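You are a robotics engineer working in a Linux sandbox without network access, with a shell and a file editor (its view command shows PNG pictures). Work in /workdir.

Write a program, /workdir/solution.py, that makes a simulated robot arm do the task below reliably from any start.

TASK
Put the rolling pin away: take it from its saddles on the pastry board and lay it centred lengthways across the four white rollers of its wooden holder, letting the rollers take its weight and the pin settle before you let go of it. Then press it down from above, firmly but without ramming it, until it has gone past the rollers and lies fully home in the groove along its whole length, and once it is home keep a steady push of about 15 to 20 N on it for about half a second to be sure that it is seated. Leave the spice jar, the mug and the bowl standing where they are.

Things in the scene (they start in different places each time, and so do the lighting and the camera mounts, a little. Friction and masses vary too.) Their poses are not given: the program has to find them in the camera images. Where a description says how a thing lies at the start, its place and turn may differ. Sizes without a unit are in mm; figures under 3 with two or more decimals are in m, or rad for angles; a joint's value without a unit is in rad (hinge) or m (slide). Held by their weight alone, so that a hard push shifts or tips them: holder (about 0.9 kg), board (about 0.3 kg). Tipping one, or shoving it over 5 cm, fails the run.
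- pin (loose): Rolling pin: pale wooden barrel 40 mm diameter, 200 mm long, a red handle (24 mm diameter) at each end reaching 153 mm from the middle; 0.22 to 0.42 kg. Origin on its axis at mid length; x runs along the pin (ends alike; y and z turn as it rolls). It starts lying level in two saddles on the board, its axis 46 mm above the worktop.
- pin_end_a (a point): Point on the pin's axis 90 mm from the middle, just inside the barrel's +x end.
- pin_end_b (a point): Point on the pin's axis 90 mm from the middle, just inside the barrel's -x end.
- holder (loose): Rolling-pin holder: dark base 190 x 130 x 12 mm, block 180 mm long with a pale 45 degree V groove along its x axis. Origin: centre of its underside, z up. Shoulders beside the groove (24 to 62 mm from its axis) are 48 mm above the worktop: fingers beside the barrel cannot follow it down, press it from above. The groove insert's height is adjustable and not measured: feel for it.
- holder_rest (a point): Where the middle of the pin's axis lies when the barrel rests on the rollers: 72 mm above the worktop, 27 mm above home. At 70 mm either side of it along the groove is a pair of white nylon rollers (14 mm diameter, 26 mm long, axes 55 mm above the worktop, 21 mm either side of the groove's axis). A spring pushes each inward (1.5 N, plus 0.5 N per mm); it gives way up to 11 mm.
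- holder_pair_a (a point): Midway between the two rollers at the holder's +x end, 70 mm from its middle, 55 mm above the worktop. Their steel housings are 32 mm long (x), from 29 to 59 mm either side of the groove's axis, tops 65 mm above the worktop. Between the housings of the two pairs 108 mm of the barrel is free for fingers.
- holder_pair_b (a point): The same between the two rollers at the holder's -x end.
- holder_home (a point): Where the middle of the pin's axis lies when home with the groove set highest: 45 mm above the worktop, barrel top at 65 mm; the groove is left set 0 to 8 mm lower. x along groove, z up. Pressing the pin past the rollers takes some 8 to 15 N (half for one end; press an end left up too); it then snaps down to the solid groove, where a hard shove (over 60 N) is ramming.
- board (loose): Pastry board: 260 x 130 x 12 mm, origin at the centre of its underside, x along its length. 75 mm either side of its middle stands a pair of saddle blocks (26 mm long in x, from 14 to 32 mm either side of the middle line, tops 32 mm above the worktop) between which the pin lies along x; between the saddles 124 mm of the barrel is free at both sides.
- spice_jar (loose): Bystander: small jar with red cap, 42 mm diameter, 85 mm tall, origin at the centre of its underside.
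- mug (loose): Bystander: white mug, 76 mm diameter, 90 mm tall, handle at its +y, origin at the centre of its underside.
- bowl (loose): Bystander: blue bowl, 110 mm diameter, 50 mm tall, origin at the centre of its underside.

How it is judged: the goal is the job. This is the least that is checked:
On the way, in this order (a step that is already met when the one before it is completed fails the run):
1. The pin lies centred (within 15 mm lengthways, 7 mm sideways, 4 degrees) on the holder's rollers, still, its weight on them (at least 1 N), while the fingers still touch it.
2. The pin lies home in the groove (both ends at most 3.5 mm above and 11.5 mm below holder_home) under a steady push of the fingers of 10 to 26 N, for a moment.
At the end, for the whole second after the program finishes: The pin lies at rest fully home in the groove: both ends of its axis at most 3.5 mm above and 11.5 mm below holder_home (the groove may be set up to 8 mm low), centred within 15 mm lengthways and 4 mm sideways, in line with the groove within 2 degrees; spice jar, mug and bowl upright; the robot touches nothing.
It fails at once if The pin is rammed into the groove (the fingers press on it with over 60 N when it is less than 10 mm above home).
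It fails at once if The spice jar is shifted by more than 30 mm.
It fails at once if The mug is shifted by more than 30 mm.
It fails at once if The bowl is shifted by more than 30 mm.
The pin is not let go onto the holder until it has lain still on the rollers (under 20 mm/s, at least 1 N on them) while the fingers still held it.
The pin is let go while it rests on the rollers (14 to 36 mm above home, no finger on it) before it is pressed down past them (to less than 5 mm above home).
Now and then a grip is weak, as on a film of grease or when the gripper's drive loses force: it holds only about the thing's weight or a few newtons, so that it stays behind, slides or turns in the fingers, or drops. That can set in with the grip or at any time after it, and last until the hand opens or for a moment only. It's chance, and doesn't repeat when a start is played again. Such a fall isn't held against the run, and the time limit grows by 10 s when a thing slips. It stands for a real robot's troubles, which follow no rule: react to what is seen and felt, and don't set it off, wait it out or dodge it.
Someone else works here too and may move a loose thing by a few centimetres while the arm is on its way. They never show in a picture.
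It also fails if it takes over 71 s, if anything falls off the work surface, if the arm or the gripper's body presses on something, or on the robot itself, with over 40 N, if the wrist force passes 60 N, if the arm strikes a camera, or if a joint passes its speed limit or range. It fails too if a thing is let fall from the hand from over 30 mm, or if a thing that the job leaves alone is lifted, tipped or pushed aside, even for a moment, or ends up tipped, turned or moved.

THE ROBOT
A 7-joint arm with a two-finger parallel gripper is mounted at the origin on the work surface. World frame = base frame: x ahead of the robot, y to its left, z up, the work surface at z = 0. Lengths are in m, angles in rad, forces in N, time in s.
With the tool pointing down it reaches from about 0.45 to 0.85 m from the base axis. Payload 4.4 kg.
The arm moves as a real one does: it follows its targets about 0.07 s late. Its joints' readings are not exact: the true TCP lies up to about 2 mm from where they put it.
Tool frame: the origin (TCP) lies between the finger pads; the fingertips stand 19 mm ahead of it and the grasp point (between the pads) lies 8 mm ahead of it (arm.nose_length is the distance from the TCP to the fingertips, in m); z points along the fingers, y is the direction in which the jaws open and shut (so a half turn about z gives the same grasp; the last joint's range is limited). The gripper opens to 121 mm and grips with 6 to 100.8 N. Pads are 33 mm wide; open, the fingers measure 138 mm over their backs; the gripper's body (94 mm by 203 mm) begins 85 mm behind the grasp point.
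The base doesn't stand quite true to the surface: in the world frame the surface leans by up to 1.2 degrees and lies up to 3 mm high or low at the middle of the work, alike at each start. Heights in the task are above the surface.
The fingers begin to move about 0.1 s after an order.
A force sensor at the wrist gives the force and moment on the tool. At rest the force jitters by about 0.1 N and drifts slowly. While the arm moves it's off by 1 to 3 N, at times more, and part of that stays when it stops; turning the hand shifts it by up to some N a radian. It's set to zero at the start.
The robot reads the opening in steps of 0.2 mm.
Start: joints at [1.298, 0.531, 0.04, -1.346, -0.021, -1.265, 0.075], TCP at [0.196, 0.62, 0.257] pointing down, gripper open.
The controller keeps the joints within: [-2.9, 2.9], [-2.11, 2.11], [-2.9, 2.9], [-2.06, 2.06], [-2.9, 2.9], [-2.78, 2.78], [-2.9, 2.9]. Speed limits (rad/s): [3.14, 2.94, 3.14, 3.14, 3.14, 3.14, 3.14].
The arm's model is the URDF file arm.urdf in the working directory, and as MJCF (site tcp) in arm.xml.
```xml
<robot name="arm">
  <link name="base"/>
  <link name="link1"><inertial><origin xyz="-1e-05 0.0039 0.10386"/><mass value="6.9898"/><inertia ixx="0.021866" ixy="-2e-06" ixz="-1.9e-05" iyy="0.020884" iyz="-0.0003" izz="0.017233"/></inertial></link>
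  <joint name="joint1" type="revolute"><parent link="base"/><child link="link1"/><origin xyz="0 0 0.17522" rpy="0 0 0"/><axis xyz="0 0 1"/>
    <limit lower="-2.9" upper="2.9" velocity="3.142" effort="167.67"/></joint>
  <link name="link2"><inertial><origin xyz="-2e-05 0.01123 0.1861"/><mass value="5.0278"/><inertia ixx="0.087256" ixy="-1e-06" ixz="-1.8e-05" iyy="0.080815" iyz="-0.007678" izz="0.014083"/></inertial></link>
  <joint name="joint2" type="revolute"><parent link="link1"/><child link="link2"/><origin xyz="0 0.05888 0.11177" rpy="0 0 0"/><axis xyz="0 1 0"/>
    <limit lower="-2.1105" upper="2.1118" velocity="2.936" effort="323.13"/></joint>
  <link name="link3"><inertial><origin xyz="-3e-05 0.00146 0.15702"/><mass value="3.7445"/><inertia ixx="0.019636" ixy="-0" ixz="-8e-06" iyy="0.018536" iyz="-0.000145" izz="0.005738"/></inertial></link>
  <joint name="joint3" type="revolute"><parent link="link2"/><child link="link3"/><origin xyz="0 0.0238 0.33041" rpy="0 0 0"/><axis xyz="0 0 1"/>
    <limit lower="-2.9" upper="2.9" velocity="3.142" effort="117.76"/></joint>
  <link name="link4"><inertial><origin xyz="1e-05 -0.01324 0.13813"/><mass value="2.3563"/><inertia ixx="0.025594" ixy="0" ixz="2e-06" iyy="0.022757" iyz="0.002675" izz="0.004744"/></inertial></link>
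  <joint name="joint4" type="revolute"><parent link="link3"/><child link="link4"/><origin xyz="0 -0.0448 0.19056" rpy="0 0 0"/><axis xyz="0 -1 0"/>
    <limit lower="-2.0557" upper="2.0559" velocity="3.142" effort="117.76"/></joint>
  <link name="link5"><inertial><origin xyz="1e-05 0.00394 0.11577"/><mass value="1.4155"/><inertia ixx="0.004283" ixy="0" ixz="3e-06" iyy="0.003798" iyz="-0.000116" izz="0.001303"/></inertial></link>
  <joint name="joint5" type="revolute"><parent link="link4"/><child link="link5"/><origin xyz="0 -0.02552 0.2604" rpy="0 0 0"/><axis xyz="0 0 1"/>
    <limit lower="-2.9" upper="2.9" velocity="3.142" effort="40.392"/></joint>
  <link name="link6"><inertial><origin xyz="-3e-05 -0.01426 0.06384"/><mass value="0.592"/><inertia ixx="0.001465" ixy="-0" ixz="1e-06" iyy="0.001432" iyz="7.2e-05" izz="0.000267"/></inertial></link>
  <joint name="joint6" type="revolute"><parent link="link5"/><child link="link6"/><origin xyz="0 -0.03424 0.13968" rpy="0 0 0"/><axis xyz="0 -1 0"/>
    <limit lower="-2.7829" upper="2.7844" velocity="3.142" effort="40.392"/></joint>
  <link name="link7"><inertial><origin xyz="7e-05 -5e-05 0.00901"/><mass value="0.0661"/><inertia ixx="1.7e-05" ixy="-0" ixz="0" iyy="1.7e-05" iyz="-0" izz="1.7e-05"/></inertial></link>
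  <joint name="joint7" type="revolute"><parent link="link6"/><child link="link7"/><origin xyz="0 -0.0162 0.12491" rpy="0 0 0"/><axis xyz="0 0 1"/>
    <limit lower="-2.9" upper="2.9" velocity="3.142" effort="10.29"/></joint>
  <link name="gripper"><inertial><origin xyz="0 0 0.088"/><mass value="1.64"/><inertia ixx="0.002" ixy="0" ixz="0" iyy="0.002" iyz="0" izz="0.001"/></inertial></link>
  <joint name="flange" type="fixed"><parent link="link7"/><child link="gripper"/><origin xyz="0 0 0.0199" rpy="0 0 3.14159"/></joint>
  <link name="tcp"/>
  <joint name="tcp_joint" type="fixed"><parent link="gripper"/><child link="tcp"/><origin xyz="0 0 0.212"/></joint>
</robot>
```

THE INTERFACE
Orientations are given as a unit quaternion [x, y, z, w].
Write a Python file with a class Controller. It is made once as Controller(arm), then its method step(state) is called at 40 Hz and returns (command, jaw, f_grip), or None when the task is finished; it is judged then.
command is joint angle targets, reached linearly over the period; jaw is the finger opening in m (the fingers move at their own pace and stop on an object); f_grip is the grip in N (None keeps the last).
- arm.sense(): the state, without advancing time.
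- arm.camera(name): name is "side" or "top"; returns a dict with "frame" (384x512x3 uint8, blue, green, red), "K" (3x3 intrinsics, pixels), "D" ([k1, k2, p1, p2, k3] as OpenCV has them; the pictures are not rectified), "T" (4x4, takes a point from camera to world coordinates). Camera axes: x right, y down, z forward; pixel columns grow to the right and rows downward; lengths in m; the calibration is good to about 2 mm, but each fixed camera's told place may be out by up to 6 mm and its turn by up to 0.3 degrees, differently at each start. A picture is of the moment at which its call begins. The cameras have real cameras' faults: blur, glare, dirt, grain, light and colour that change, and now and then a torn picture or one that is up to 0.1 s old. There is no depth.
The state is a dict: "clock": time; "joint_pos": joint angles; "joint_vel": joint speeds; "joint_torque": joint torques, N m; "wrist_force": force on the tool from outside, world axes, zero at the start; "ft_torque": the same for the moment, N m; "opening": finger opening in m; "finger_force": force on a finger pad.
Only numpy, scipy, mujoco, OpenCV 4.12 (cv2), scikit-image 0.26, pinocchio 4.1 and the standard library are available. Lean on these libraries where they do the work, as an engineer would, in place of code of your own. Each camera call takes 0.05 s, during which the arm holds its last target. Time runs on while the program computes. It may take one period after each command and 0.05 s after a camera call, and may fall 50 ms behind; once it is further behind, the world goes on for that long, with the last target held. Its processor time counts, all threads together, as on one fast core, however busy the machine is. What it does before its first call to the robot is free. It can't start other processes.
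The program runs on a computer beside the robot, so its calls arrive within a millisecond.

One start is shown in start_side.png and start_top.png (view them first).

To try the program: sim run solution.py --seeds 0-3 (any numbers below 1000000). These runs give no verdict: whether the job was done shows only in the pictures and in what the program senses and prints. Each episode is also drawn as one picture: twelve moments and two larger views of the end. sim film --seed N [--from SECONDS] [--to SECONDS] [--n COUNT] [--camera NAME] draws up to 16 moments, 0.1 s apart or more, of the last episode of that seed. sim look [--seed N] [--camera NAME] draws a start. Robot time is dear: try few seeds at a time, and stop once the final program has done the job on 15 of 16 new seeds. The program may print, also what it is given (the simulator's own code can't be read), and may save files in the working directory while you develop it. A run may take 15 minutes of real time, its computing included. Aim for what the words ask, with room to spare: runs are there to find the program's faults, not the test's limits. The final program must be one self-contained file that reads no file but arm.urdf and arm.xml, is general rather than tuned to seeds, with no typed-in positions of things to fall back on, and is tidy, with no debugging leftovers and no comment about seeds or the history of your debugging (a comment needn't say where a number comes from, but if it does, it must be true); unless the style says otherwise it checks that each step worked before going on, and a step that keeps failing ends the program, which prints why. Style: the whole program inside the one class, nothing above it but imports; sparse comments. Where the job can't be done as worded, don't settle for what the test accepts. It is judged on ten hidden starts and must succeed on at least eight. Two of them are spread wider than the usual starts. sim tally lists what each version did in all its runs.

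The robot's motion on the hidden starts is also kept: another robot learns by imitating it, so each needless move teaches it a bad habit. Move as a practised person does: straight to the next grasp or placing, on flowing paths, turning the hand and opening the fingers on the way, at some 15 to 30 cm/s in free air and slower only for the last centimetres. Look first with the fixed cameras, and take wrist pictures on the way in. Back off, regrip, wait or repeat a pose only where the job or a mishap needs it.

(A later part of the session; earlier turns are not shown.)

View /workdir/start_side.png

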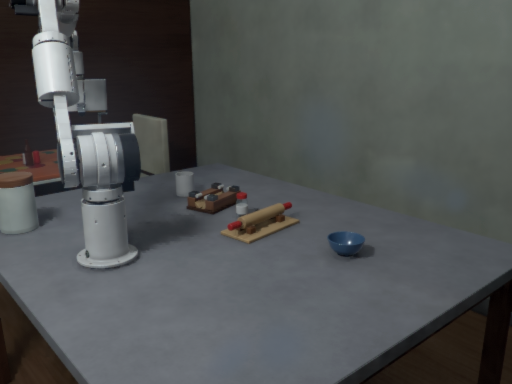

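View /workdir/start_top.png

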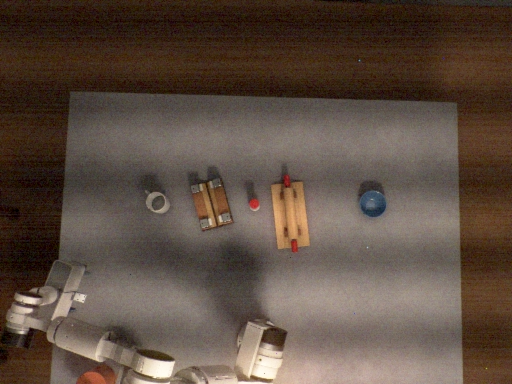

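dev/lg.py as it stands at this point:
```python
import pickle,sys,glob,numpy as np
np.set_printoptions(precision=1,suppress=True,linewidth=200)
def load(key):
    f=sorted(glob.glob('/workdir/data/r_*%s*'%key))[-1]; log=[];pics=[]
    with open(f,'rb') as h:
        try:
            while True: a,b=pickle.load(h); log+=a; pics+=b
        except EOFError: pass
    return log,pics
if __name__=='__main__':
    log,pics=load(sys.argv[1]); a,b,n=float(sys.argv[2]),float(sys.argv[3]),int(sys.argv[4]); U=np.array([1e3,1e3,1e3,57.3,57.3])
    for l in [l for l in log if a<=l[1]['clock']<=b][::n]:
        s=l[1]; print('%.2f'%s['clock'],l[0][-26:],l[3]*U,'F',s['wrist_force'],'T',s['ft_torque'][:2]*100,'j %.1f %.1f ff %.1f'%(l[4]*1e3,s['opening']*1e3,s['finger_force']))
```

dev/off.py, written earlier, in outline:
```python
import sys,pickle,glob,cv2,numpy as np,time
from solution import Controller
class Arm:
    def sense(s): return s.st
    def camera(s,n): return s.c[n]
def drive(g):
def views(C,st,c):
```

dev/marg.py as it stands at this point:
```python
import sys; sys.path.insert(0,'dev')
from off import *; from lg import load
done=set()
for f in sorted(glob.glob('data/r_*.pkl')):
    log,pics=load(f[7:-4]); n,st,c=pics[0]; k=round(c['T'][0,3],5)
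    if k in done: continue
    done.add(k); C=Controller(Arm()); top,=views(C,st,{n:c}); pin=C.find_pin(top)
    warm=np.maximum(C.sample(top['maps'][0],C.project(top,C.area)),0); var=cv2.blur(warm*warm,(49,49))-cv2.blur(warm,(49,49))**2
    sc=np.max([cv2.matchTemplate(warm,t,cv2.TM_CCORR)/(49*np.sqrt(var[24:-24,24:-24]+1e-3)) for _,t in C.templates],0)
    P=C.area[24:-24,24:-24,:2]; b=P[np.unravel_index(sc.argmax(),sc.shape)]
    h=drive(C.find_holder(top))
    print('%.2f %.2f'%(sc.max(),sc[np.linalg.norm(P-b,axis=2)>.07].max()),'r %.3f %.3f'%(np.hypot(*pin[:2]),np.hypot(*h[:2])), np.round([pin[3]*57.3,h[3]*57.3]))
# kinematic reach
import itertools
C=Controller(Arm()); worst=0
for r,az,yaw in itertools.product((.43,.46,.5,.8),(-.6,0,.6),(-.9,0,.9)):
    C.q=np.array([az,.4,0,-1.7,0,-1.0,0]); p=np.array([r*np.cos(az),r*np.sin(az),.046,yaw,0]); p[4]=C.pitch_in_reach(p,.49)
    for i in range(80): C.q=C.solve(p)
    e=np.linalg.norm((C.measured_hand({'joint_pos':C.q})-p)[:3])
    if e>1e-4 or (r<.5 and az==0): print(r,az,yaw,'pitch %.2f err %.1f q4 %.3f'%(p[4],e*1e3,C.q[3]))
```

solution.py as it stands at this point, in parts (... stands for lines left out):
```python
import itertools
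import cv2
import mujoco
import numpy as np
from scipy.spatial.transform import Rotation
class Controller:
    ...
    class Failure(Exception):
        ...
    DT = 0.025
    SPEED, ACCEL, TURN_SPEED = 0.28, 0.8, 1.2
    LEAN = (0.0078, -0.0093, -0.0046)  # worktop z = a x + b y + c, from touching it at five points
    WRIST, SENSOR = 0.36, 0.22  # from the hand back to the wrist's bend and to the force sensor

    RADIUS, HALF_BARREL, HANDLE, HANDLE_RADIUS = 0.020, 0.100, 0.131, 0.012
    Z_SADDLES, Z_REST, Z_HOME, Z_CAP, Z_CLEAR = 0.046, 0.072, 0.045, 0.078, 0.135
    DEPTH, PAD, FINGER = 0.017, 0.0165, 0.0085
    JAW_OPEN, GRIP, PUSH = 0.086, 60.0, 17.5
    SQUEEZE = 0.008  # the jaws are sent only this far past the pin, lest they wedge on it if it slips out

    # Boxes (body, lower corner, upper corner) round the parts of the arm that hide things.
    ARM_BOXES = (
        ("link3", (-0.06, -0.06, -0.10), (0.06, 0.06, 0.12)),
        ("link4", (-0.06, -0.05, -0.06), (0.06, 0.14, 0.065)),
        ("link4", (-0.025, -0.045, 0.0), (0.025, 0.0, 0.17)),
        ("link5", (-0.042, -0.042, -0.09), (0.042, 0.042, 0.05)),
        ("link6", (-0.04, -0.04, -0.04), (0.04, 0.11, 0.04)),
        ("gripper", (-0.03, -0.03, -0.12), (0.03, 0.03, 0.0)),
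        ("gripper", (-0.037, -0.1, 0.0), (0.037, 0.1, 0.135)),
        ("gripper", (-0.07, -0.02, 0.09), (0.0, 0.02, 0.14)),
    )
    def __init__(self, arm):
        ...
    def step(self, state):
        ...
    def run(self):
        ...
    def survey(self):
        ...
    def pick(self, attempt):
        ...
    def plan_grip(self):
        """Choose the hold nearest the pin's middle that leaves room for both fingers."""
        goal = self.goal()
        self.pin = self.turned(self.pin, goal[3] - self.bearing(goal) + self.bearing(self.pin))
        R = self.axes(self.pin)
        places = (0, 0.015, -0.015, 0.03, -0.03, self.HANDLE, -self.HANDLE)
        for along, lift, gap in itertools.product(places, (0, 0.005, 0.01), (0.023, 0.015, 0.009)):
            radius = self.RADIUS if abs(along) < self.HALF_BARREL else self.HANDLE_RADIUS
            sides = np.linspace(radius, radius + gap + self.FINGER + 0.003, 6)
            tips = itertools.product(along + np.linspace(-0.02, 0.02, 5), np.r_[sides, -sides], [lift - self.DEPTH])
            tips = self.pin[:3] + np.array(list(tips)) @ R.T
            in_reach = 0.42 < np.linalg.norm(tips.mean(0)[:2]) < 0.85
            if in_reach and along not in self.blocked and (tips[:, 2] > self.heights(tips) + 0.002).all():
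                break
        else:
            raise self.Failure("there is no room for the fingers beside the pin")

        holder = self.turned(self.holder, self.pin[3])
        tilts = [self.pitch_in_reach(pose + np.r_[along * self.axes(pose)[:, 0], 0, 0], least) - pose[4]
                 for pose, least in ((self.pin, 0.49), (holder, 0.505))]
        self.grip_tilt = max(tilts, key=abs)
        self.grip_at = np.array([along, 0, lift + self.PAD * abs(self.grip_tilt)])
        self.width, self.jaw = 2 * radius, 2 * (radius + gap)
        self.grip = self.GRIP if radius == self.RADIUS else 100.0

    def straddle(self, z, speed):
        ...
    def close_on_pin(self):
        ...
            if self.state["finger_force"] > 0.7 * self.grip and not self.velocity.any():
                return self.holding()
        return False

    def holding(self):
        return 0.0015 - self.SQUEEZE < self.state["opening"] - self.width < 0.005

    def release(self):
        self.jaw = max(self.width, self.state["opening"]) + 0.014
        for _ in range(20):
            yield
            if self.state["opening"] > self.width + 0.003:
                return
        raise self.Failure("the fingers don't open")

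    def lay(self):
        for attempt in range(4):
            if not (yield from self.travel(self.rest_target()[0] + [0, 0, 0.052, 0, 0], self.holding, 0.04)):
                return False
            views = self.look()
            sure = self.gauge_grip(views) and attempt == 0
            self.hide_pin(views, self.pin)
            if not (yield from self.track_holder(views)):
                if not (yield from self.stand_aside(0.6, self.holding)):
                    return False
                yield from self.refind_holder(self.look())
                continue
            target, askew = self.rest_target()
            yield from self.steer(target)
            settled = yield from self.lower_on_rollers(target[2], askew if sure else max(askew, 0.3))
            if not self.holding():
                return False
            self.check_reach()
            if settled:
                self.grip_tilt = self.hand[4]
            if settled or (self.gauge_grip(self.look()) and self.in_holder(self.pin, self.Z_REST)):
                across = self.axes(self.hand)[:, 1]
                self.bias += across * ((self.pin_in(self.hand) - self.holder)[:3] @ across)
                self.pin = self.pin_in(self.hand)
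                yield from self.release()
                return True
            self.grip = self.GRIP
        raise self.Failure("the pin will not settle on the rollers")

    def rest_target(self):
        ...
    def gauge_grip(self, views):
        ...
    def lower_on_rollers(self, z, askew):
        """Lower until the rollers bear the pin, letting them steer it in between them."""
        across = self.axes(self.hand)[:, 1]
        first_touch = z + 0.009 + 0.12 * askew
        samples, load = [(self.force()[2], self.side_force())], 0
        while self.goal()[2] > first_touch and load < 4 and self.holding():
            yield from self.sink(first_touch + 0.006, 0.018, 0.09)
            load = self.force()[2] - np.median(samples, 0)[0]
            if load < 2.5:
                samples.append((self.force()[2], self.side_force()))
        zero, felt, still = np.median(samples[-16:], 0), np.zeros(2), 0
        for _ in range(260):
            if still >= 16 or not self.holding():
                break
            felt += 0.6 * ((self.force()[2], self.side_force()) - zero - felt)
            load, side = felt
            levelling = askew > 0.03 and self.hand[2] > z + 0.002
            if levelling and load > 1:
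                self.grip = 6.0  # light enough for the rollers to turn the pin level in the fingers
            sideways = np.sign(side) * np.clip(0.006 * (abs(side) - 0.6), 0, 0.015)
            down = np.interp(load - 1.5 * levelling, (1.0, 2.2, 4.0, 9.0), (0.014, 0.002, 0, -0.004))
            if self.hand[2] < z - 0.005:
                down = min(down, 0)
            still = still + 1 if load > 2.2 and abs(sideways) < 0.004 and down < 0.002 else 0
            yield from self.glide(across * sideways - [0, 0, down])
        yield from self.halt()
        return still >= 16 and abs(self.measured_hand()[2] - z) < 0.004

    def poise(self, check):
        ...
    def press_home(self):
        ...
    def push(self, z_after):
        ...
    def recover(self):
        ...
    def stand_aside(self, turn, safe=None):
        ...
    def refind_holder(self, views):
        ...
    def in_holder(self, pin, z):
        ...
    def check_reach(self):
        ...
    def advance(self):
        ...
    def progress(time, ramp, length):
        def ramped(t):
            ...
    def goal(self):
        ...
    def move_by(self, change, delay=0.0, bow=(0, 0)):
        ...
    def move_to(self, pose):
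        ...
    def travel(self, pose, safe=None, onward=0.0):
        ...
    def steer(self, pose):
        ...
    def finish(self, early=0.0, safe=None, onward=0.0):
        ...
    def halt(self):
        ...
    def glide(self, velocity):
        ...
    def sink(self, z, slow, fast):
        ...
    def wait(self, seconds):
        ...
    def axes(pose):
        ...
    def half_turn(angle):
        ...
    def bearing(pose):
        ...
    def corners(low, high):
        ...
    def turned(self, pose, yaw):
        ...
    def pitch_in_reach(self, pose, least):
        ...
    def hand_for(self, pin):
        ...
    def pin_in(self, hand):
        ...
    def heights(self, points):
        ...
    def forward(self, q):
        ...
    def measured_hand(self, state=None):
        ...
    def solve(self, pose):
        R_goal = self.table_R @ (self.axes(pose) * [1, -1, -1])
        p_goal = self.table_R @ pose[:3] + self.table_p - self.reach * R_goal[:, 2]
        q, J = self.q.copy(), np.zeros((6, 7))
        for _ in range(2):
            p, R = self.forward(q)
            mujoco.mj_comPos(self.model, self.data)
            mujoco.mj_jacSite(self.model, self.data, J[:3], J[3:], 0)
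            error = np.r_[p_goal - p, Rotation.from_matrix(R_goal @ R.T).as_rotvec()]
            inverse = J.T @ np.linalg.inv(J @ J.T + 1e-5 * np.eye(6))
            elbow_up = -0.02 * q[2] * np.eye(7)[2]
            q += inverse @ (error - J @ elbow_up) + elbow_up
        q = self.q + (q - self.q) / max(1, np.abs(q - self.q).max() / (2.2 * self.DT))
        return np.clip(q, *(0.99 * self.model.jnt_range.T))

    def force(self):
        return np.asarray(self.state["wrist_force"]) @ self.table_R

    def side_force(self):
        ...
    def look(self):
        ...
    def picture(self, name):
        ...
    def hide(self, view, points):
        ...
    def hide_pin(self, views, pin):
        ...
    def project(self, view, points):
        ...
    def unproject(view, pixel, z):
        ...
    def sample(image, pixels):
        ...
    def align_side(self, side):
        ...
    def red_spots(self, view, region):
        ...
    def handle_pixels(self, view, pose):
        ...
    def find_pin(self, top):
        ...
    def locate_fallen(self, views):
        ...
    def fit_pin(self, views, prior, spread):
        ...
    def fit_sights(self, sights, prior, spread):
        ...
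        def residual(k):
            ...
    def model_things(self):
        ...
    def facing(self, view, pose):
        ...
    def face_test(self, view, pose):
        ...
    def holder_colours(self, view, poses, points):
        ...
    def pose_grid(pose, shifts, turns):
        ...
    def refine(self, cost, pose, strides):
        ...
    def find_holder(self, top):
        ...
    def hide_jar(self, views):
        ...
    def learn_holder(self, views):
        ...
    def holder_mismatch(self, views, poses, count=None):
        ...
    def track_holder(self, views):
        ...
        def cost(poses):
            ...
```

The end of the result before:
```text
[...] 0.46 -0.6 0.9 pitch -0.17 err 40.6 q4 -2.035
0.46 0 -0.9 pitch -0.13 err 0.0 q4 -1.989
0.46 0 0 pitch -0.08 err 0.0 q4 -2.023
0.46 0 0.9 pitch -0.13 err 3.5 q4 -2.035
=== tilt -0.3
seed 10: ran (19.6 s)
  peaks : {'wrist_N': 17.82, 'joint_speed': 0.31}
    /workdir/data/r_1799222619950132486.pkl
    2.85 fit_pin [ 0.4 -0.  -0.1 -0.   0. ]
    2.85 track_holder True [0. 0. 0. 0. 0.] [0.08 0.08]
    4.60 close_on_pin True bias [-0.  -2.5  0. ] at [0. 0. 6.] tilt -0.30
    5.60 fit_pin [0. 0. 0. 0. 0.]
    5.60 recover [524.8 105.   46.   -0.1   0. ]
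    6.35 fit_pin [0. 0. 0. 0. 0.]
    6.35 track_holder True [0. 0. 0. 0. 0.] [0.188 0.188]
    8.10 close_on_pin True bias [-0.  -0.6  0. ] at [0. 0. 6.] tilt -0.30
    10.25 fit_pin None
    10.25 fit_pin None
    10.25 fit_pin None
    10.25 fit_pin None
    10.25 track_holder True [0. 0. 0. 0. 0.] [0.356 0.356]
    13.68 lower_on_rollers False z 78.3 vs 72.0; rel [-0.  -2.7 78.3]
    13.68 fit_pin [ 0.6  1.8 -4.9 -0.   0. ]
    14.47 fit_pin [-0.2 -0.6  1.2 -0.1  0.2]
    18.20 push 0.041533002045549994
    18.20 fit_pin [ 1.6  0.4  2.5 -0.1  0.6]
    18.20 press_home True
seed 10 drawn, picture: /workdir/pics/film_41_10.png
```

```bash
cd /workdir; python dev/lg.py 619950132486 4.45 5.7 1; python - <<'E'
s=open('solution.py').read()
a=s.index("            inverse = J.T @ np.linalg.inv(J @ J.T + 1e-5"); b=s.index("        q = self.q + (q - self.q) / max")
s=s[:a]+'''            elbow_up = -0.02 * q[2] * np.eye(7)[2]
            change = J.T @ np.linalg.solve(J @ J.T + 1e-5 * np.eye(6), error - J @ elbow_up) + elbow_up
            if q[3] + change[3] < low[3]:  # the elbow is folded to its limit: let the hand lean instead
                folded, weights = (low[3] - q[3]) * np.eye(7)[3], np.array([1, 1, 1, 0.08, 0.08, 1])
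                A = weights[:, None] * J * [1, 1, 0, 0, 1, 1, 1]
                change = np.linalg.lstsq(A, weights * (error - J @ folded), rcond=1e-3)[0] + folded
            q += change
'''+s[b:]
s=s.replace("        q, J = self.q.copy(), np.zeros((6, 7))\n","        q, J = self.q.copy(), np.zeros((6, 7))\n        low, high = 0.99 * self.model.jnt_range.T\n").replace("np.clip(q, *(0.99 * self.model.jnt_range.T))","np.clip(q, low, high)")
open('solution.py','w').write(s)
s=open('dev/marg.py').read()
s=s[:s.index('done=set')]+s[s.index('# kinematic'):].replace("C.q[3]))","C.q[3]),C.q,(C.measured_hand({'joint_pos':C.q})-p)[3:]*57.3)")
open('dev/kin.py','w').write(s)
E
python dev/kin.py
```

```text
4.45 _on_pin/close_on_pin/glide [524.8 105.   51.9  -0.1 -17.2] F [0.2 0.  0.1] T [  0.5 -47.4] j 38.5 46.5 ff 0.0
4.47 _on_pin/close_on_pin/glide [524.9 105.   51.9  -0.1 -17.2] F [0.3 0.2 0.1] T [ -0.4 -48.6] j 37.2 45.3 ff 0.0
4.50 _on_pin/close_on_pin/glide [524.8 104.9  51.9  -0.1 -17.2] F [-0.5 -1.9  0.5] T [-37.8 -43.3] j 36.0 44.0 ff 0.7
4.53 _on_pin/close_on_pin/glide [524.8 104.7  51.9  -0.  -17.2] F [-0.  -0.9  0.2] T [-25.2 -48.3] j 34.7 42.8 ff 0.6
4.55 _on_pin/close_on_pin/glide [524.9 104.5  52.   -0.1 -17.2] F [ 0.1 -1.   0.1] T [-20.1 -48.6] j 33.5 41.6 ff 0.4
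4.58 _on_pin/close_on_pin/glide [524.9 104.4  52.   -0.1 -17.2] F [-0.4 -1.2  0.2] T [-18.4 -47. ] j 32.0 40.4 ff 0.4
4.60 lay/travel/finish/glide [524.8 104.4  52.   -0.1 -17.2] F [ 0.2 -0.8  0.1] T [-14.9 -47.1] j 32.0 39.4 ff 54.0
4.62 lay/travel/finish/glide [524.8 104.4  51.9  -0.1 -17.2] F [ 0.2 -0.9  0.5] T [-15.4 -45.5] j 32.0 39.4 ff 59.9
4.65 lay/travel/finish/glide [524.8 104.4  51.9  -0.1 -17.2] F [-0.  -1.2  0.2] T [-16.  -46.5] j 32.0 39.4 ff 59.9
4.67 lay/travel/finish/glide [524.8 104.4  51.9  -0.1 -17.2] F [ 0.1 -0.8  0. ] T [-19.4 -46.2] j 32.0 39.4 ff 59.9
4.70 lay/travel/finish/glide [524.9 104.3  52.   -0.1 -17.2] F [-0.1 -1.2 -0.7] T [-20.8 -50.6] j 32.0 39.4 ff 59.9
4.72 lay/travel/finish/glide [524.8 104.4  52.   -0.1 -17.1] F [ 0.2 -1.  -2. ] T [-20.1 -56.3] j 32.0 39.4 ff 59.9
4.75 lay/travel/finish/glide [524.8 104.4  52.2  -0.1 -17. ] F [ 0.4 -0.3 -3.1] T [-10.5 -63.4] j 32.0 39.4 ff 59.9
4.78 lay/travel/finish/glide [524.8 104.3  52.6  -0.1 -16.9] F [ 0.3 -0.4 -4. ] T [-11.9 -72. ] j 32.0 39.4 ff 59.9
4.80 lay/travel/finish/glide [524.6 104.4  53.3  -0.1 -16.7] F [ 0.6 -0.8 -3.6] T [ -9.8 -71.2] j 32.0 39.7 ff 33.6
4.83 lay/travel/finish/glide [524.5 104.4  54.5  -0.1 -16.4] F [ 1.4  0.  -2.7] T [ -5.9 -62.7] j 32.0 39.7 ff 14.9
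4.85 lay/travel/finish/glide [524.4 104.6  56.2  -0.1 -16. ] F [ 1.5  0.4 -2.2] T [-10.6 -57.9] j 32.0 39.9 ff 10.3
4.88 lay/travel/finish/glide [524.2 104.6  58.5  -0.1 -15.5] F [ 0.8  1.3 -2.5] T [ -8.5 -56.7] j 32.0 39.9 ff 9.0
4.90 lay/travel/finish/glide [524.2 104.6  61.4  -0.1 -14.9] F [-0.7  0.8 -2.2] T [ -9.6 -52.2] j 32.0 39.7 ff 8.6
4.92 lay/travel/finish/glide [524.1 104.5  64.9  -0.1 -14.2] F [ 0.4  1.1 -0.5] T [ -2.  -40.4] j 32.0 39.2 ff 8.3
4.95 lay/travel/finish/glide [524.2 104.5  68.9  -0.1 -13.3] F [1.5 0.9 0.9] T [  7.9 -27.7] j 32.0 37.8 ff 8.3
4.97 lay/travel/finish/glide [524.3 104.5  73.5  -0.1 -12.4] F [ 0.5  0.9 -1.5] T [  0.4 -41.2] j 32.0 35.3 ff 0.0
5.00 lay/travel/finish/glide [524.5 104.4  78.4  -0.1 -11.4] F [-0.6  0.  -0. ] T [  1.2 -38. ] j 32.0 34.1 ff 0.0
5.03 y/travel/finish/halt/glide [524.6 104.4  83.6  -0.1 -10.4] F [-1.6 -1.6 -0.5] T [  2.3 -33. ] j 32.0 33.2 ff 0.0
5.05 y/travel/finish/halt/glide [524.7 104.2  89.1  -0.1  -9.3] F [-0.2 -1.  -0.7] T [  3.  -27.4] j 32.0 32.7 ff 0.0
5.08 y/travel/finish/halt/glide [524.8 103.8  94.7  -0.   -8.2] F [ 0.4  0.2 -0.6] T [  5.2 -21.4] j 32.0 32.4 ff 0.0
5.10 y/travel/finish/halt/glide [525.  103.3 100.2   0.   -7.2] F [-0.6 -0.6 -0.7] T [  5.  -15.8] j 32.0 32.2 ff 0.0
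5.12 y/travel/finish/halt/glide [525.1 102.6 105.4   0.1  -6.2] F [-1.9  0.4 -0.3] T [ 5.  -9.9] j 32.0 32.2 ff 0.0
5.15 y/travel/finish/halt/glide [525.4 101.7 110.1   0.1  -5.4] F [-3.  -0.2  1.3] T [ 4.1 -8. ] j 32.0 32.2 ff 0.0
5.17 y/travel/finish/halt/glide [525.7 100.7 114.2   0.2  -4.6] F [-2.   0.8  1.2] T [ 1.5 -5.1] j 32.0 31.9 ff 0.0
5.20 y/travel/finish/halt/glide [526.   99.6 117.7   0.2  -4. ] F [-1.7  1.2  1.3] T [ 1.5 -4.5] j 32.0 31.9 ff 0.0
5.22 y/travel/finish/halt/glide [526.3  98.4 120.4   0.2  -3.4] F [-1.  -0.5  1.9] T [-1.7 -3.9] j 32.0 31.9 ff 0.0
5.25 y/travel/finish/halt/glide [526.6  97.2 122.6   0.3  -3. ] F [-0.7 -0.5  1.8] T [-8.2 -4.3] j 32.0 31.9 ff 0.0
5.28 y/travel/finish/halt/glide [526.7  96.2 124.    0.3  -2.7] F [-0.2 -0.3  1.4] T [-1.9 -3.3] j 32.0 31.9 ff 0.0
5.30 y/travel/finish/halt/glide [526.9  95.3 124.9   0.3  -2.5] F [ 0.1 -0.6  1.4] T [ 1.2 -3.2] j 32.0 31.9 ff 0.0
5.33 y/travel/finish/halt/glide [527.   94.4 125.4   0.3  -2.4] F [ 0.6 -0.4  0.8] T [-3.5 -4.1] j 32.0 31.9 ff 0.0
5.35 recover/recover/wait [527.   93.5 125.4   0.3  -2.3] F [ 0.1 -0.6  0.4] T [-5.3 -4.3] j 56.0 31.9 ff 0.0
5.38 recover/recover/wait [527.   92.9 125.2   0.3  -2.3] F [ 0.4 -0.4 -0. ] T [-7.4 -6.2] j 56.0 31.9 ff 0.0
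5.40 recover/recover/wait [526.9  92.5 124.7   0.3  -2.3] F [ 0.5 -0.5  0.1] T [-6.5 -4.6] j 56.0 31.9 ff 0.0
5.42 recover/recover/wait [526.8  92.3 124.2   0.3  -2.4] F [ 0.  -0.6 -0.9] T [-4.1 -5.2] j 56.0 31.9 ff 0.0
5.45 recover/recover/wait [526.8  92.3 123.7   0.3  -2.4] F [ 0.4 -0.2 -0.7] T [-2.7 -6.2] j 56.0 31.9 ff 0.0
5.47 recover/recover/wait [526.8  92.4 123.2   0.3  -2.4] F [ 0.3 -0.2 -0.4] T [-1.3 -6.1] j 56.0 33.2 ff 0.0
5.50 recover/recover/wait [526.7  92.5 122.8   0.3  -2.5] F [ 0.5  0.3 -0.5] T [ 0.1 -7. ] j 56.0 35.6 ff 0.0
5.53 recover/recover/wait [526.6  92.6 122.4   0.3  -2.5] F [ 0.2  0.3 -0.4] T [ 0.4 -7.3] j 56.0 38.7 ff 0.0
5.55 recover/recover/wait [526.5  92.6 122.2   0.3  -2.5] F [-0.1  0.2 -0.5] T [ 1.3 -6.9] j 56.0 42.1 ff 0.0
5.58 recover/recover/wait [526.5  92.6 122.    0.3  -2.6] F [-0.   0.3  0.1] T [-0.  -5.8] j 56.0 46.0 ff 0.0
5.60 k/pick/travel/finish/glide [526.5  92.6 121.9   0.3  -2.6] F [0.1 0.3 0.2] T [ 0.2 -7.2] j 86.0 49.9 ff 0.0
0.43 -0.6 0 pitch -0.20 err 0.2 q4 -2.035 [-0.4  0.5  0.  -2.  -0.1 -0.7 -0.3] [ 0.1 -0.4]
0.43 -0.6 0.9 pitch -0.25 err 2.8 q4 -2.035 [-0.3  0.6  0.  -2.  -0.3 -0.8 -1. ] [ 2.4 -0.3]
0.43 0 -0.9 pitch -0.25 err 0.0 q4 -1.989 [-0.   0.6 -0.  -2.   0.3 -0.8  0.6] [0. 0.]
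0.43 0 0 pitch -0.17 err 0.0 q4 -2.026 [ 0.1  0.5 -0.  -2.   0.  -0.7  0.1] [ 0. -0.]
0.43 0 0.9 pitch -0.25 err 0.4 q4 -2.035 [ 0.2  0.6  0.  -2.  -0.2 -0.8 -0.5] [ 0.3 -0.8]
0.46 -0.6 0.9 pitch -0.17 err 1.4 q4 -2.035 [-0.4  0.5  0.  -2.  -0.2 -0.7 -1.1] [0.8 0.2]
0.46 0 -0.9 pitch -0.13 err 0.0 q4 -1.989 [ 0.   0.5 -0.1 -2.   0.2 -0.7  0.7] [0. 0.]
0.46 0 0 pitch -0.08 err 0.0 q4 -2.024 [ 0.1  0.5 -0.  -2.  -0.  -0.7  0.1] [0. 0.]
0.46 0 0.9 pitch -0.13 err 0.0 q4 -2.035 [ 0.2  0.5 -0.  -2.  -0.1 -0.7 -0.6] [-0.  0.]
```

```bash
cd /workdir; python - <<'E'
s=open('solution.py').read()
s=s.replace('''    def release(self):''','''    def carrying(self):
        """Grip harder if the pads' force fades; False once the pin is gone."""
        if self.state["finger_force"] < 0.5 * self.grip:
            self.grip = self.GRIP_MAX
        return self.holding()

    def release(self):''')
s=s.replace("0, 0], self.holding, 0.04","0, 0], self.carrying, 0.04").replace("stand_aside(0.6, self.holding)","stand_aside(0.6, self.carrying)")
s=s.replace("JAW_OPEN, GRIP, PUSH = 0.086, 60.0, 17.5","JAW_OPEN, PUSH = 0.086, 17.5\n    GRIP_LIGHT, GRIP, GRIP_MAX = 6.0, 60.0, 100.0").replace("else 100.0","else self.GRIP_MAX").replace("self.grip = 6.0  # light enough for the rollers to turn the pin level in the fingers","self.grip = self.GRIP_LIGHT  # so that the rollers can turn the pin level in the fingers")
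s=s.replace('''            self.grip = self.GRIP
        raise''','''            self.grip = self.GRIP_MAX
        raise''')
open('solution.py','w').write(s)
E
cat > dev/weak.py <<'E'
import sys; sys.path.insert(0,'dev')
from lg import *
for f in sorted(glob.glob('data/r_*.pkl'))[-int(sys.argv[1]):]:
    log,_=load(f[7:-4]); w=[l for l in log if l[0].startswith('lay') and 'release' not in l[0] and l[1]['finger_force']<30 and l[4]<.04]
    if w: print(f,'%.2f-%.2f'%(w[0][1]['clock'],w[-1][1]['clock']),len(w),w[0][0],'ff %.1f'%np.median([l[1]['finger_force'] for l in w]))
E
python dev/weak.py 100; python dev/mk.py; sim run dev/logged.py --seeds 100-107 | grep -v -e drawn -e printed | sed 's/(forces.*limit)//'; python dev/weak.py 8
```

```text
data/r_1799222232499397620.pkl 6.08-6.15 4 lay/travel/finish/glide ff 25.1
data/r_1799222282986384771.pkl 4.78-5.12 15 lay/travel/finish/glide ff 0.0
data/r_1799222299316051171.pkl 4.62-4.97 15 lay/travel/finish/glide ff 0.0
data/r_1799222314083062533.pkl 6.70-15.38 17 lay/travel/finish/glide ff 0.0
data/r_1799222456247240766.pkl 19.43-21.20 72 lay/lower_on_rollers/lower_on_rollers/glide ff 6.0
data/r_1799222506827779704.pkl 8.18-8.28 5 lay/lower_on_rollers/lower_on_rollers/sink/glide ff 0.0
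data/r_1799222619950132486.pkl 4.83-13.65 137 lay/travel/finish/glide ff 6.0
seed 100: ran (14.85 s)
  peaks : {'wrist_N': 18.04, 'joint_speed': 0.42}
    /workdir/data/r_1799222685326374976.pkl
    0.12 survey ('[608.2  85.4  46.  -37.    0. ]', '[ 491.5 -184.     0.    15.2    0. ]', array([ 0.573, -0.039,  0.078]))
    3.08 fit_pin [ 1.   2.  -0.1 -0.8 -0. ]
    3.08 track_holder True [0. 0. 0. 0. 0.] [0.129 0.129]
    4.83 close_on_pin True bias [6. 8. 0.] at [0. 0. 0.] tilt 0.00
    6.70 fit_pin [-1.2 -2.7  0.7 -0.1  0.1]
    6.70 track_holder True [0. 0. 0. 0. 0.] [0.31 0.31]
    8.70 lower_on_rollers True z 71.6 vs 72.0; rel [ 0.   0.  71.7]
    9.45 fit_pin [ 0.2 -0.6  0.9  0.1 -0. ]
    13.45 push 0.03779242685841684
    13.45 fit_pin [ 1.9 -0.3  4.1 -0.2  0.9]
    13.45 press_home True
seed 101: ran (15.6 s)
  peaks : {'wrist_N': 18.91, 'joint_speed': 0.31}
    /workdir/data/r_1799222685281761805.pkl
    0.12 survey ('[ 478.3 -141.1   46.    24.1    0. ]', '[572.5 166.    0.   -5.1   0. ]', array([0.462, 0.019, 0.078]))
    3.55 fit_pin [ 0.8 -1.4  0.1 -0.9  0. ]
    3.55 track_holder True [0. 0. 0. 0. 0.] [0.115 0.115]
    5.33 close_on_pin True bias [-1.   2.3  0. ] at [0. 0. 0.] tilt 0.00
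    7.33 fit_pin [-0.9  0.2  1.3 -0.   0.4]
    7.33 track_holder True [0. 0. 0. 0. 0.] [0.13 0.13]
    9.35 lower_on_rollers True z 71.5 vs 72.0; rel [ 0.  -0.6 71.7]
    10.10 fit_pin [ 0.6 -0.9  0.4  0.4  0.3]
    14.20 push 0.03766328895090151
    14.20 fit_pin [ 3.8 -0.9  1.  -0.1  0.6]
    14.20 press_home True
seed 102: ran (15.65 s)
  peaks : {'wrist_N': 19.2, 'joint_speed': 0.17}; upsets: ['holder was moved 26 mm at 6.1 s']
    /workdir/data/r_1799222685358401169.pkl
    0.12 survey ('[542.6 317.1  46.   24.3   0. ]', '[ 534.  -286.     0.     2.2    0. ]', array([0.574, 0.023, 0.078]))
    2.33 fit_pin [ 0.2  0.1  0.3 -0.   0. ]
    2.33 track_holder True [0. 0. 0. 0. 0.] [0.217 0.217]
    4.10 close_on_pin True bias [ 1.8 -4.1  0. ] at [0. 0. 0.] tilt 0.00
    7.10 fit_pin [ 0.5 -0.5  2.3 -0.2  0.3]
    7.25 track_holder True [-25.    8.    0.    0.6   0. ] [0.602 0.36 ]
    9.62 lower_on_rollers True z 71.7 vs 72.0; rel [-0.  -2.  71.7]
    10.40 fit_pin [ 2.3 -0.8  0.  -0.7  0.3]
    14.25 push 0.03954952452039062
    14.25 fit_pin [ 2.1 -0.9  2.7 -0.7  1.1]
    14.25 press_home True
seed 103: ran (15.25 s)
  peaks : {'wrist_N': 17.79, 'joint_speed': 0.18}; upsets: ['holder was moved 18 mm at 1.6 s']
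    /workdir/data/r_1799222685267200534.pkl
    0.12 survey ('[ 579.7 -172.1   46.     3.8    0. ]', '[457.  221.    0.    5.9   0. ]', array([0.683, 0.008, 0.078]))
    3.80 fit_pin [-0.4 -1.8  0.3 -0.8  0.1]
    3.95 track_holder True [  0. -18.   0.   0.   0.] [0.51  0.116]
    5.62 close_on_pin True bias [  0.9 -13.7   0. ] at [0.  0.  0.2] tilt -0.01
    7.88 fit_pin [-0.5 -0.1  0.7 -0.1 -0. ]
    7.88 track_holder True [0. 0. 0. 0. 0.] [0.212 0.212]
    9.88 lower_on_rollers True z 71.6 vs 72.2; rel [ 0.   0.2 71.8]
    10.62 fit_pin [ 0.5  1.6  0.1 -0.9  0.5]
    13.85 push 0.041011369962218644
    13.85 fit_pin [ 2.  -0.3  1.9 -0.4  1. ]
    13.85 press_home True
seed 104: ran (14.32 s)
  peaks : {'wrist_N': 18.99, 'joint_speed': 0.19}
    /workdir/data/r_1799222703706408123.pkl
    0.12 survey ('[537.4 249.8  46.   -9.7   0. ]', '[551.5 -78.5   0.   -3.2   0. ]', array([0.648, 0.041, 0.078]))
    2.48 fit_pin [ 0.7 -0.1  0.1 -0.  -0. ]
    2.48 track_holder True [0. 0. 0. 0. 0.] [0.027 0.027]
    4.22 close_on_pin True bias [-0.2 -1.3  0. ] at [0. 0. 0.] tilt 0.00
    6.25 fit_pin [ 1.2 -0.7  2.4 -0.1  0.1]
    6.25 track_holder True [0. 0. 0. 0. 0.] [0.229 0.229]
    8.38 lower_on_rollers True z 71.8 vs 72.0; rel [-0.  -1.7 72.3]
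    9.15 fit_pin [ 0.6 -0.4 -0.7 -0.1 -0.1]
    12.93 push 0.04023346934540285
    12.93 fit_pin [ 3.7 -1.1  1.4 -0.4  0.4]
    12.93 press_home True
seed 105: ran (15.02 s)
  peaks : {'wrist_N': 18.94, 'joint_speed': 0.16}; upsets: ['holder was moved 29 mm at 5.8 s']
    /workdir/data/r_1799222703638764774.pkl
    0.12 survey ('[541.2 278.2  46.   10.6   0. ]', '[ 562.5 -163.5    0.     1.3    0. ]', array([0.518, 0.009, 0.078]))
    2.42 fit_pin [-0.1  0.8  0.7 -0.4 -0. ]
    2.42 track_holder True [0. 0. 0. 0. 0.] [0.013 0.013]
    4.17 close_on_pin True bias [ 1.7 -9.3  0. ] at [0. 0. 0.] tilt 0.00
    6.60 fit_pin [-1.4 -0.4  2.1 -0.2  0.4]
    6.75 track_holder True [23.  19.   0.   0.6  0. ] [0.644 0.331]
    9.22 lower_on_rollers True z 72.0 vs 72.0; rel [-0.  -3.  72.1]
    9.97 fit_pin [ 1.1 -0.7 -0.5 -0.7  0.6]
    13.62 push 0.04238991020879994
    13.62 fit_pin [ 2.6 -0.8  3.1 -0.6  1.3]
    13.62 press_home True
seed 106: ran (24.87 s)
  peaks : {'wrist_N': 18.24, 'joint_speed': 0.19}
    /workdir/data/r_1799222704415694450.pkl
    0.12 survey ('[ 561.6 -103.4   46.    -5.3    0. ]', '[557.5 267.    0.  -11.6   0. ]', array([0.544, 0.048, 0.078]))
    3.55 fit_pin [ 0.2  0.   0.1  0.1 -0. ]
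    3.55 track_holder True [0. 0. 0. 0. 0.] [0.21 0.21]
    5.30 close_on_pin True bias [0.4 4.4 0. ] at [0. 0. 0.] tilt 0.00
    7.47 fit_pin [0.6 0.6 1.3 0.  0.5]
    7.62 track_holder False [0. 0. 0. 0. 0.] [0.465 0.465]
    9.68 track_holder True [0. 0. 0. 0. 0.] [0.016 0.016]
    11.55 fit_pin [ 0.5 -0.5  1.5  0.   0.4]
    11.70 track_holder False [0. 0. 0. 0. 0.] [0.458 0.458]
    13.75 track_holder True [0. 0. 0. 0. 0.] [0.037 0.037]
    15.62 fit_pin [ 0.3 -0.1  1.4  0.   0.5]
    15.78 track_holder True [0. 0. 0. 0. 0.] [0.449 0.449]
    19.25 lower_on_rollers True z 71.4 vs 72.0; rel [-0.  -0.4 71.8]
    20.00 fit_pin [-0.  -0.9  0.4  0.7  0.1]
    23.48 push 0.044181015106448146
    23.48 fit_pin [ 1.3 -0.7  1.6  0.1  0.3]
    23.48 press_home True
seed 107: ran (15.0 s)
  peaks : {'wrist_N': 17.94, 'joint_speed': 0.26}
    /workdir/data/r_1799222705642923698.pkl
    0.12 survey ('[493.  164.5  46.   -5.7   0. ]', '[ 454.5 -267.5    0.    17.8    0. ]', array([ 0.543, -0.008,  0.078]))
    2.62 fit_pin [ 0.9 -0.2 -0.  -0.2  0. ]
    2.62 track_holder True [0. 0. 0. 0. 0.] [0.034 0.034]
    4.38 close_on_pin True bias [ 1. 10.  0.] at [0. 0. 0.] tilt 0.00
    6.75 fit_pin [-0.4 -0.7 -0.3 -0.3  0.3]
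    6.75 track_holder True [0. 0. 0. 0. 0.] [0.184 0.184]
    8.72 lower_on_rollers True z 72.0 vs 72.0; rel [-0.   0.3 72.3]
    9.47 fit_pin [-0.2 -1.5  0.4 -0.8  0.4]
    13.60 push 0.0370685827645503
    13.60 fit_pin [ 1.4 -0.5  3.5 -0.4  1.6]
    13.60 press_home True
8 run
```

```bash
cd /workdir; cat > dev/hv.py <<'E'
import sys; sys.path.insert(0,'dev')
from off import *; from lg import load
rows=[]
for key in sys.argv[1:]:
    log,pics=load(key); C=Controller(Arm()); V=lambda i:views(C,pics[i][1],{pics[i][0]:pics[i][2]})[0]
    top,side=V(0),V(1); C.pin=C.find_pin(top); C.holder=drive(C.find_holder(top)); C.align_side(side); r=[]
    for i in (1,5,4):
        v=V(i); u,w=C.project(v,C.holder[:3]+[0,0,.04]).astype(int); sl=np.s_[w-30:w+30,u-40:u+40]
        g=lambda m,a,b:cv2.cvtColor((m[sl]*a+b).clip(0,255).astype(np.uint8),cv2.COLOR_GRAY2BGR)
        r+=[pics[i][2]['frame'][sl]]+([g(v['maps'][0],200,40),g(v['maps'][1],250,128)] if i!=4 else [g(v['clear'],255,0)])
    rows.append(np.hstack(r))
cv2.imwrite('pics/a.png',cv2.resize(np.vstack(rows),None,fx=3,fy=3,interpolation=cv2.INTER_CUBIC))
E
python dev/hv.py 704415694450 320139264 371846594 292351504 214179585866 685326374976
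```

View /workdir/pics/a.png

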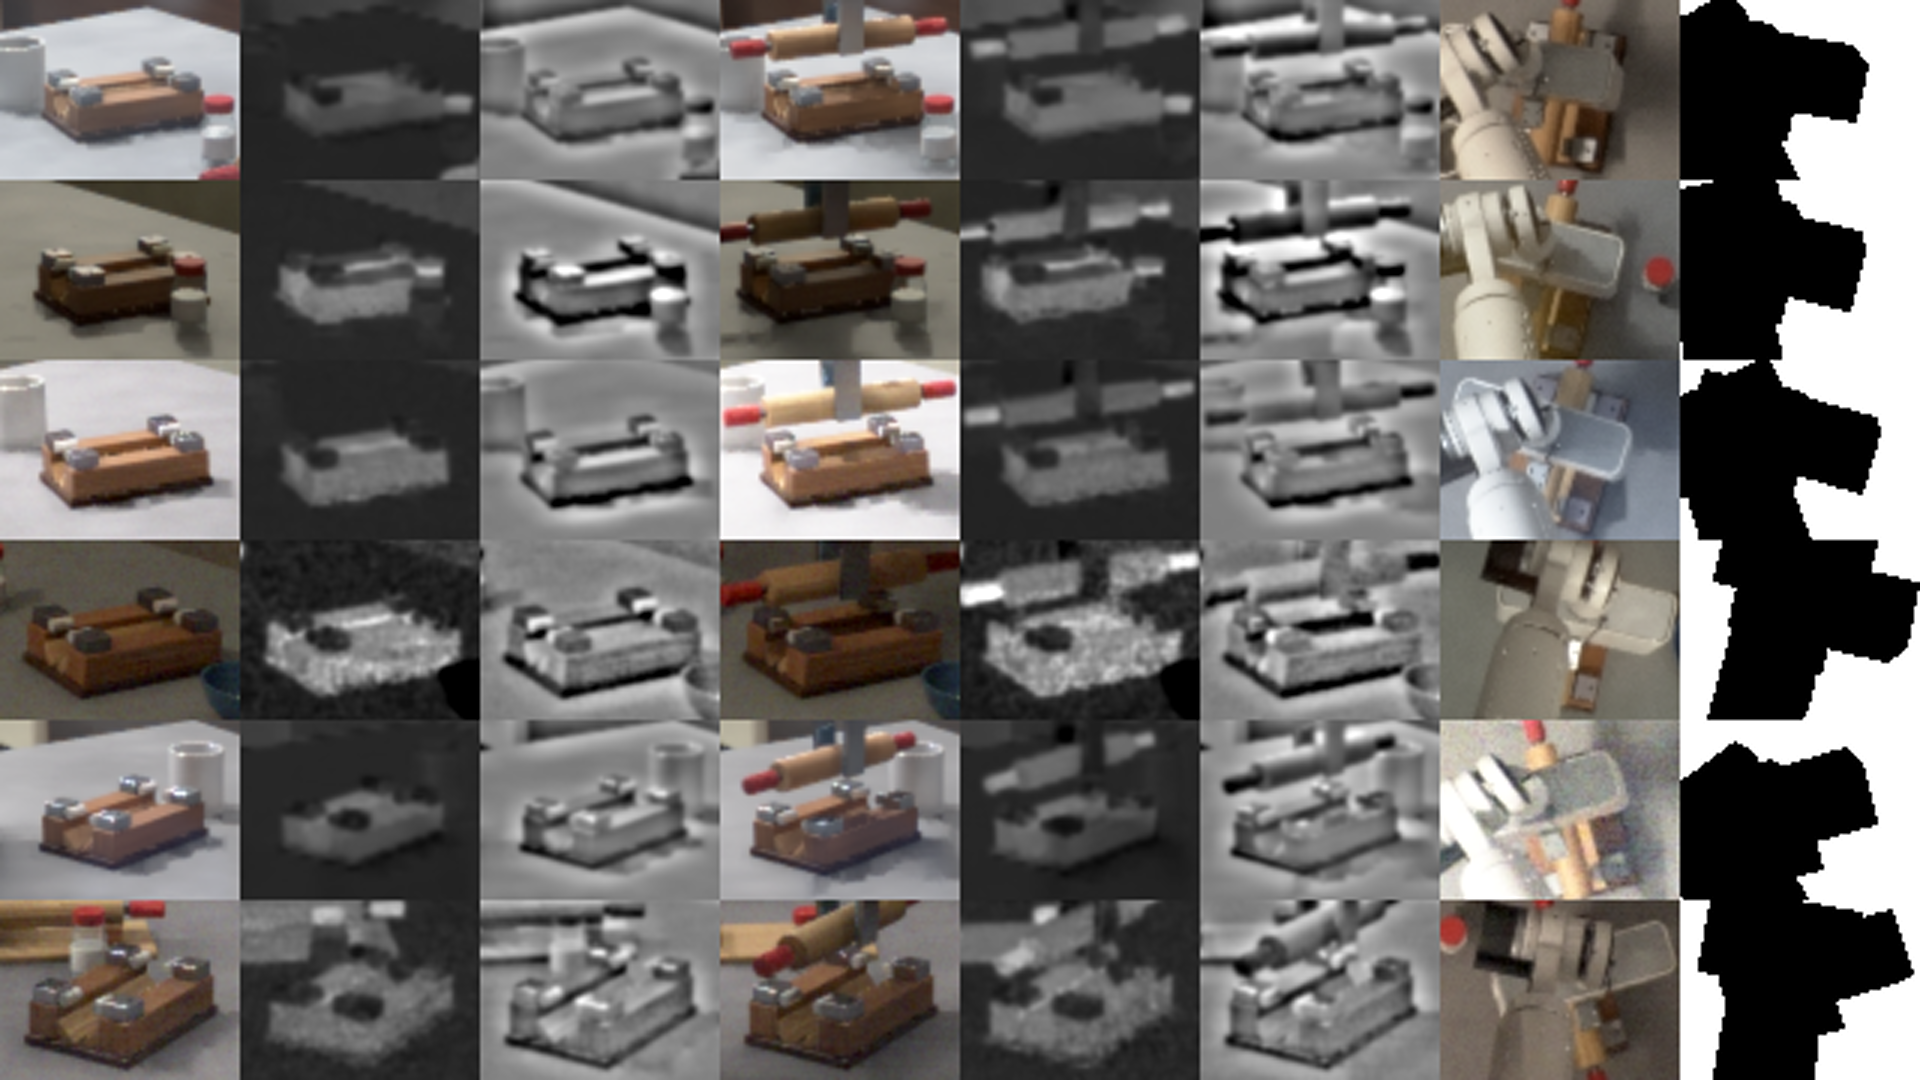

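```bash
cd /workdir; cat > dev/tv.py <<'E'
import sys; sys.path.insert(0,'dev')
from off import *; from lg import load
def ncc(C,views,poses,count=None,wts=(.5,.5),prior=40):
    tot=np.zeros(len(poses)); W=prior
    for v in views:
        pts,L=C.looks[v['name']]; col,cl=C.holder_colours(v,poses,pts[:count]); L=L[:,:,:count]; n=cl.sum(1)+1e-6
        a=col-((col*cl).sum(2)/n)[...,None]; b=L-((L*cl).sum(2)/n)[...,None]
        r=(a*b*cl).sum(2)/np.sqrt((a*a*cl).sum(2)*(b*b*cl).sum(2)+1e-6)
        tot+=n*(np.array(wts)@r); W=W+n
    return 1-tot/W
V={'old':lambda C,v,p,c=None:C.holder_mismatch(v,p,c),'ncc':lambda C,v,p,c=None:ncc(C,v,p,c,prior=10),'ncc7':lambda C,v,p,c=None:ncc(C,v,p,c,(.7,.3),10)}
done=set(); R={k:[] for k in V}
for f in sorted(glob.glob('data/r_*.pkl')):
    log,pics=load(f[7:-4]); k=round(pics[0][2]['T'][0,3],5)
    if k in done or len(pics)<6: continue
    done.add(k); C=Controller(Arm()); G=lambda i:views(C,pics[i][1],{pics[i][0]:pics[i][2]})[0]
    top,side=G(0),G(1); C.pin=C.find_pin(top); C.holder=drive(C.find_holder(top)); C.align_side(side); C.learn_holder([top,side]); h0=C.holder.copy()
    v=[G(2),G(3)]; C.hide_pin(v,C.pin); drive(C.track_holder(v)); h1=C.holder.copy()
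    v=[G(4),G(5)]; C.hide_pin(v,v[1]['hand']); C.hide_jar(v); out=f[-12:-4]
    looks=dict(C.looks); drive(C.track_holder(v)); truth=C.holder.copy(); C.looks=looks
    if np.linalg.norm(truth-h1)<.01: truth=h1
    for n,fn in V.items():
        P=C.pose_grid(h1,np.linspace(-.06,.06,16),np.linspace(-.3,.3,7)); c=fn(C,v,P,150).reshape(-1,7); cand=np.vstack([P.reshape(-1,7,5)[c.argmin(0),np.arange(7)]])
        p=C.refine(lambda q:fn(C,v,q),cand[fn(C,v,cand).argmin()],(.004,.004,.002,.002,.002,.001,.001))
        ring=np.array([truth+[.015*np.cos(a),.015*np.sin(a),0,0,0] for a in np.arange(24)*np.pi/12])
        ct,cb,cr=fn(C,v,truth[None])[0],fn(C,v,p[None])[0],fn(C,v,ring).min(); e=(p-truth)*U
        out+=' | %.2f %.2f ring %.2f e %5.1f %5.1f %4.1f'%(ct,cb,cr,e[0],e[1],e[3]); R[n].append((ct,np.hypot(*e[:2]),abs(e[3]),cr-cb,ct-cb))
    print(out,'moved' if np.linalg.norm(truth-h1)>0 else '')
np.set_printoptions(precision=3)
for n in R: print(n,np.mean(R[n],0),np.max(R[n],0),np.min(R[n],0))
E
OMP_NUM_THREADS=1 python dev/tv.py
```

```text
38009887 | 0.21 0.21 ring 0.40 e   0.0   0.0  0.0 | 0.10 0.10 ring 0.30 e  -1.0  -1.0  0.6 | 0.07 0.07 ring 0.25 e  -1.0  -1.0  0.6 
92351504 | 0.33 0.32 ring 0.47 e  -1.0  -1.0  0.0 | 0.20 0.19 ring 0.36 e  -1.0  -2.0 -0.6 | 0.16 0.15 ring 0.31 e  -1.0  -2.0 -0.6 
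20139264 | 0.32 0.31 ring 0.43 e  -1.0  -2.0 -0.6 | 0.11 0.11 ring 0.27 e   0.0   0.0  0.0 | 0.09 0.09 ring 0.22 e   0.0   0.0  0.0 
37428216 | 0.18 0.18 ring 0.40 e   0.0   0.0  0.0 | 0.10 0.10 ring 0.28 e   0.0   0.0  0.6 | 0.08 0.08 ring 0.21 e   0.0   1.0  0.6 
39303198 | 0.23 0.23 ring 0.43 e   0.0   0.0  0.0 | 0.09 0.09 ring 0.28 e   0.0   0.0  0.6 | 0.07 0.07 ring 0.24 e   0.0   0.0  0.6 moved
71846594 | 0.34 0.33 ring 0.45 e  -1.0  -2.0 -0.6 | 0.18 0.17 ring 0.33 e  -2.0  -3.0 -0.6 | 0.14 0.14 ring 0.27 e  -1.0  -2.0 -0.6 
27756266 | 0.12 0.12 ring 0.39 e   0.0   0.0  0.0 | 0.05 0.05 ring 0.26 e   0.0   0.0  0.0 | 0.04 0.04 ring 0.22 e   0.0   0.0  0.0 
22482812 | 0.17 0.17 ring 0.39 e   0.0   0.0  0.0 | 0.07 0.07 ring 0.26 e  -1.0   0.0  0.0 | 0.05 0.05 ring 0.22 e  -0.0   0.0  0.0 
06145813 | 0.25 0.25 ring 0.42 e   0.0   0.0  0.0 | 0.17 0.17 ring 0.36 e   0.0  -1.0 -1.3 | 0.12 0.12 ring 0.29 e   0.0  -1.0 -1.3 moved
93802815 | 0.25 0.25 ring 0.44 e   0.0  -1.0  0.0 | 0.13 0.12 ring 0.34 e  -1.0  -1.0  0.0 | 0.09 0.08 ring 0.27 e  -1.0  -1.0  0.6 
10257937 | 0.27 0.26 ring 0.45 e   0.0   1.0  0.6 | 0.11 0.11 ring 0.35 e  -1.0   0.0  0.6 | 0.08 0.08 ring 0.28 e  -1.0   0.0  0.6 
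79585866 | 0.33 0.33 ring 0.46 e   0.0   0.0  0.6 | 0.23 0.22 ring 0.38 e   0.0  -1.0  1.3 | 0.18 0.18 ring 0.30 e   0.0   0.0  1.9 
25968263 | 0.12 0.12 ring 0.36 e   0.0   0.0  0.0 | 0.06 0.06 ring 0.26 e   0.0   0.0  0.0 | 0.05 0.05 ring 0.24 e   0.0   0.0  0.0 
75732501 | 0.33 0.32 ring 0.46 e  -1.0  -2.0 -1.3 | 0.26 0.25 ring 0.36 e  -2.0  -4.0 -1.9 | 0.18 0.17 ring 0.28 e  -1.0  -2.0 -0.6 
85385570 | 0.12 0.12 ring 0.37 e   0.0  -1.0 -0.6 | 0.04 0.04 ring 0.22 e   0.0  -1.0 -0.6 | 0.03 0.03 ring 0.19 e   0.0  -1.0 -0.6 
99397620 | 0.21 0.21 ring 0.44 e   0.0   0.0  0.0 | 0.10 0.10 ring 0.32 e  -1.0  -1.0  0.0 | 0.07 0.07 ring 0.26 e  -1.0   0.0  0.6 
67200534 | 0.20 0.20 ring 0.44 e   0.0   0.0  0.6 | 0.08 0.08 ring 0.28 e   0.0   1.0  0.6 | 0.07 0.07 ring 0.24 e   0.0   1.0  0.6 
81761805 | 0.13 0.13 ring 0.39 e   0.0   0.0  0.0 | 0.06 0.06 ring 0.23 e   0.0   0.0 -0.6 | 0.05 0.05 ring 0.18 e   0.0   0.0 -0.6 
26374976 | 0.33 0.33 ring 0.48 e  -1.0   0.0  0.0 | 0.17 0.17 ring 0.38 e  -1.0   0.0  0.0 | 0.14 0.14 ring 0.32 e  -1.0   0.0  0.0 
58401169 | 0.36 0.36 ring 0.48 e   0.0   0.0  0.0 | 0.21 0.20 ring 0.36 e  -1.0  -2.0 -0.6 | 0.22 0.21 ring 0.33 e  -1.0  -3.0 -1.3 moved
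38764774 | 0.32 0.32 ring 0.46 e   0.0   0.0  0.0 | 0.13 0.13 ring 0.28 e  -1.0  -1.0 -0.6 | 0.12 0.12 ring 0.26 e  -1.0  -1.0 -0.6 moved
06408123 | 0.23 0.23 ring 0.45 e   0.0   0.0  0.0 | 0.06 0.06 ring 0.28 e   0.0   0.0  0.0 | 0.05 0.05 ring 0.25 e   0.0   0.0  0.0 
15694450 | 0.46 0.46 ring 0.57 e  -1.0  -1.0  0.0 | 0.19 0.18 ring 0.37 e  -1.0  -2.0 -0.6 | 0.16 0.15 ring 0.32 e  -1.0  -2.0 -0.6 
42923698 | 0.19 0.19 ring 0.41 e   0.0   0.0  0.0 | 0.08 0.08 ring 0.32 e   0.0   0.0  0.0 | 0.07 0.07 ring 0.27 e   0.0   0.0  0.0 
old [0.25  0.564 0.212 0.188 0.002] [0.465 2.236 1.273 0.27  0.011] [0.117 0.    0.    0.113 0.   ]
ncc [0.124 1.143 0.504 0.189 0.003] [0.264 4.472 1.91  0.234 0.013] [0.041 0.    0.    0.107 0.   ]
ncc7 [0.099 0.973 0.557 0.162 0.002] [0.225 3.162 1.91  0.203 0.014] [0.034 0.    0.    0.105 0.   ]
```

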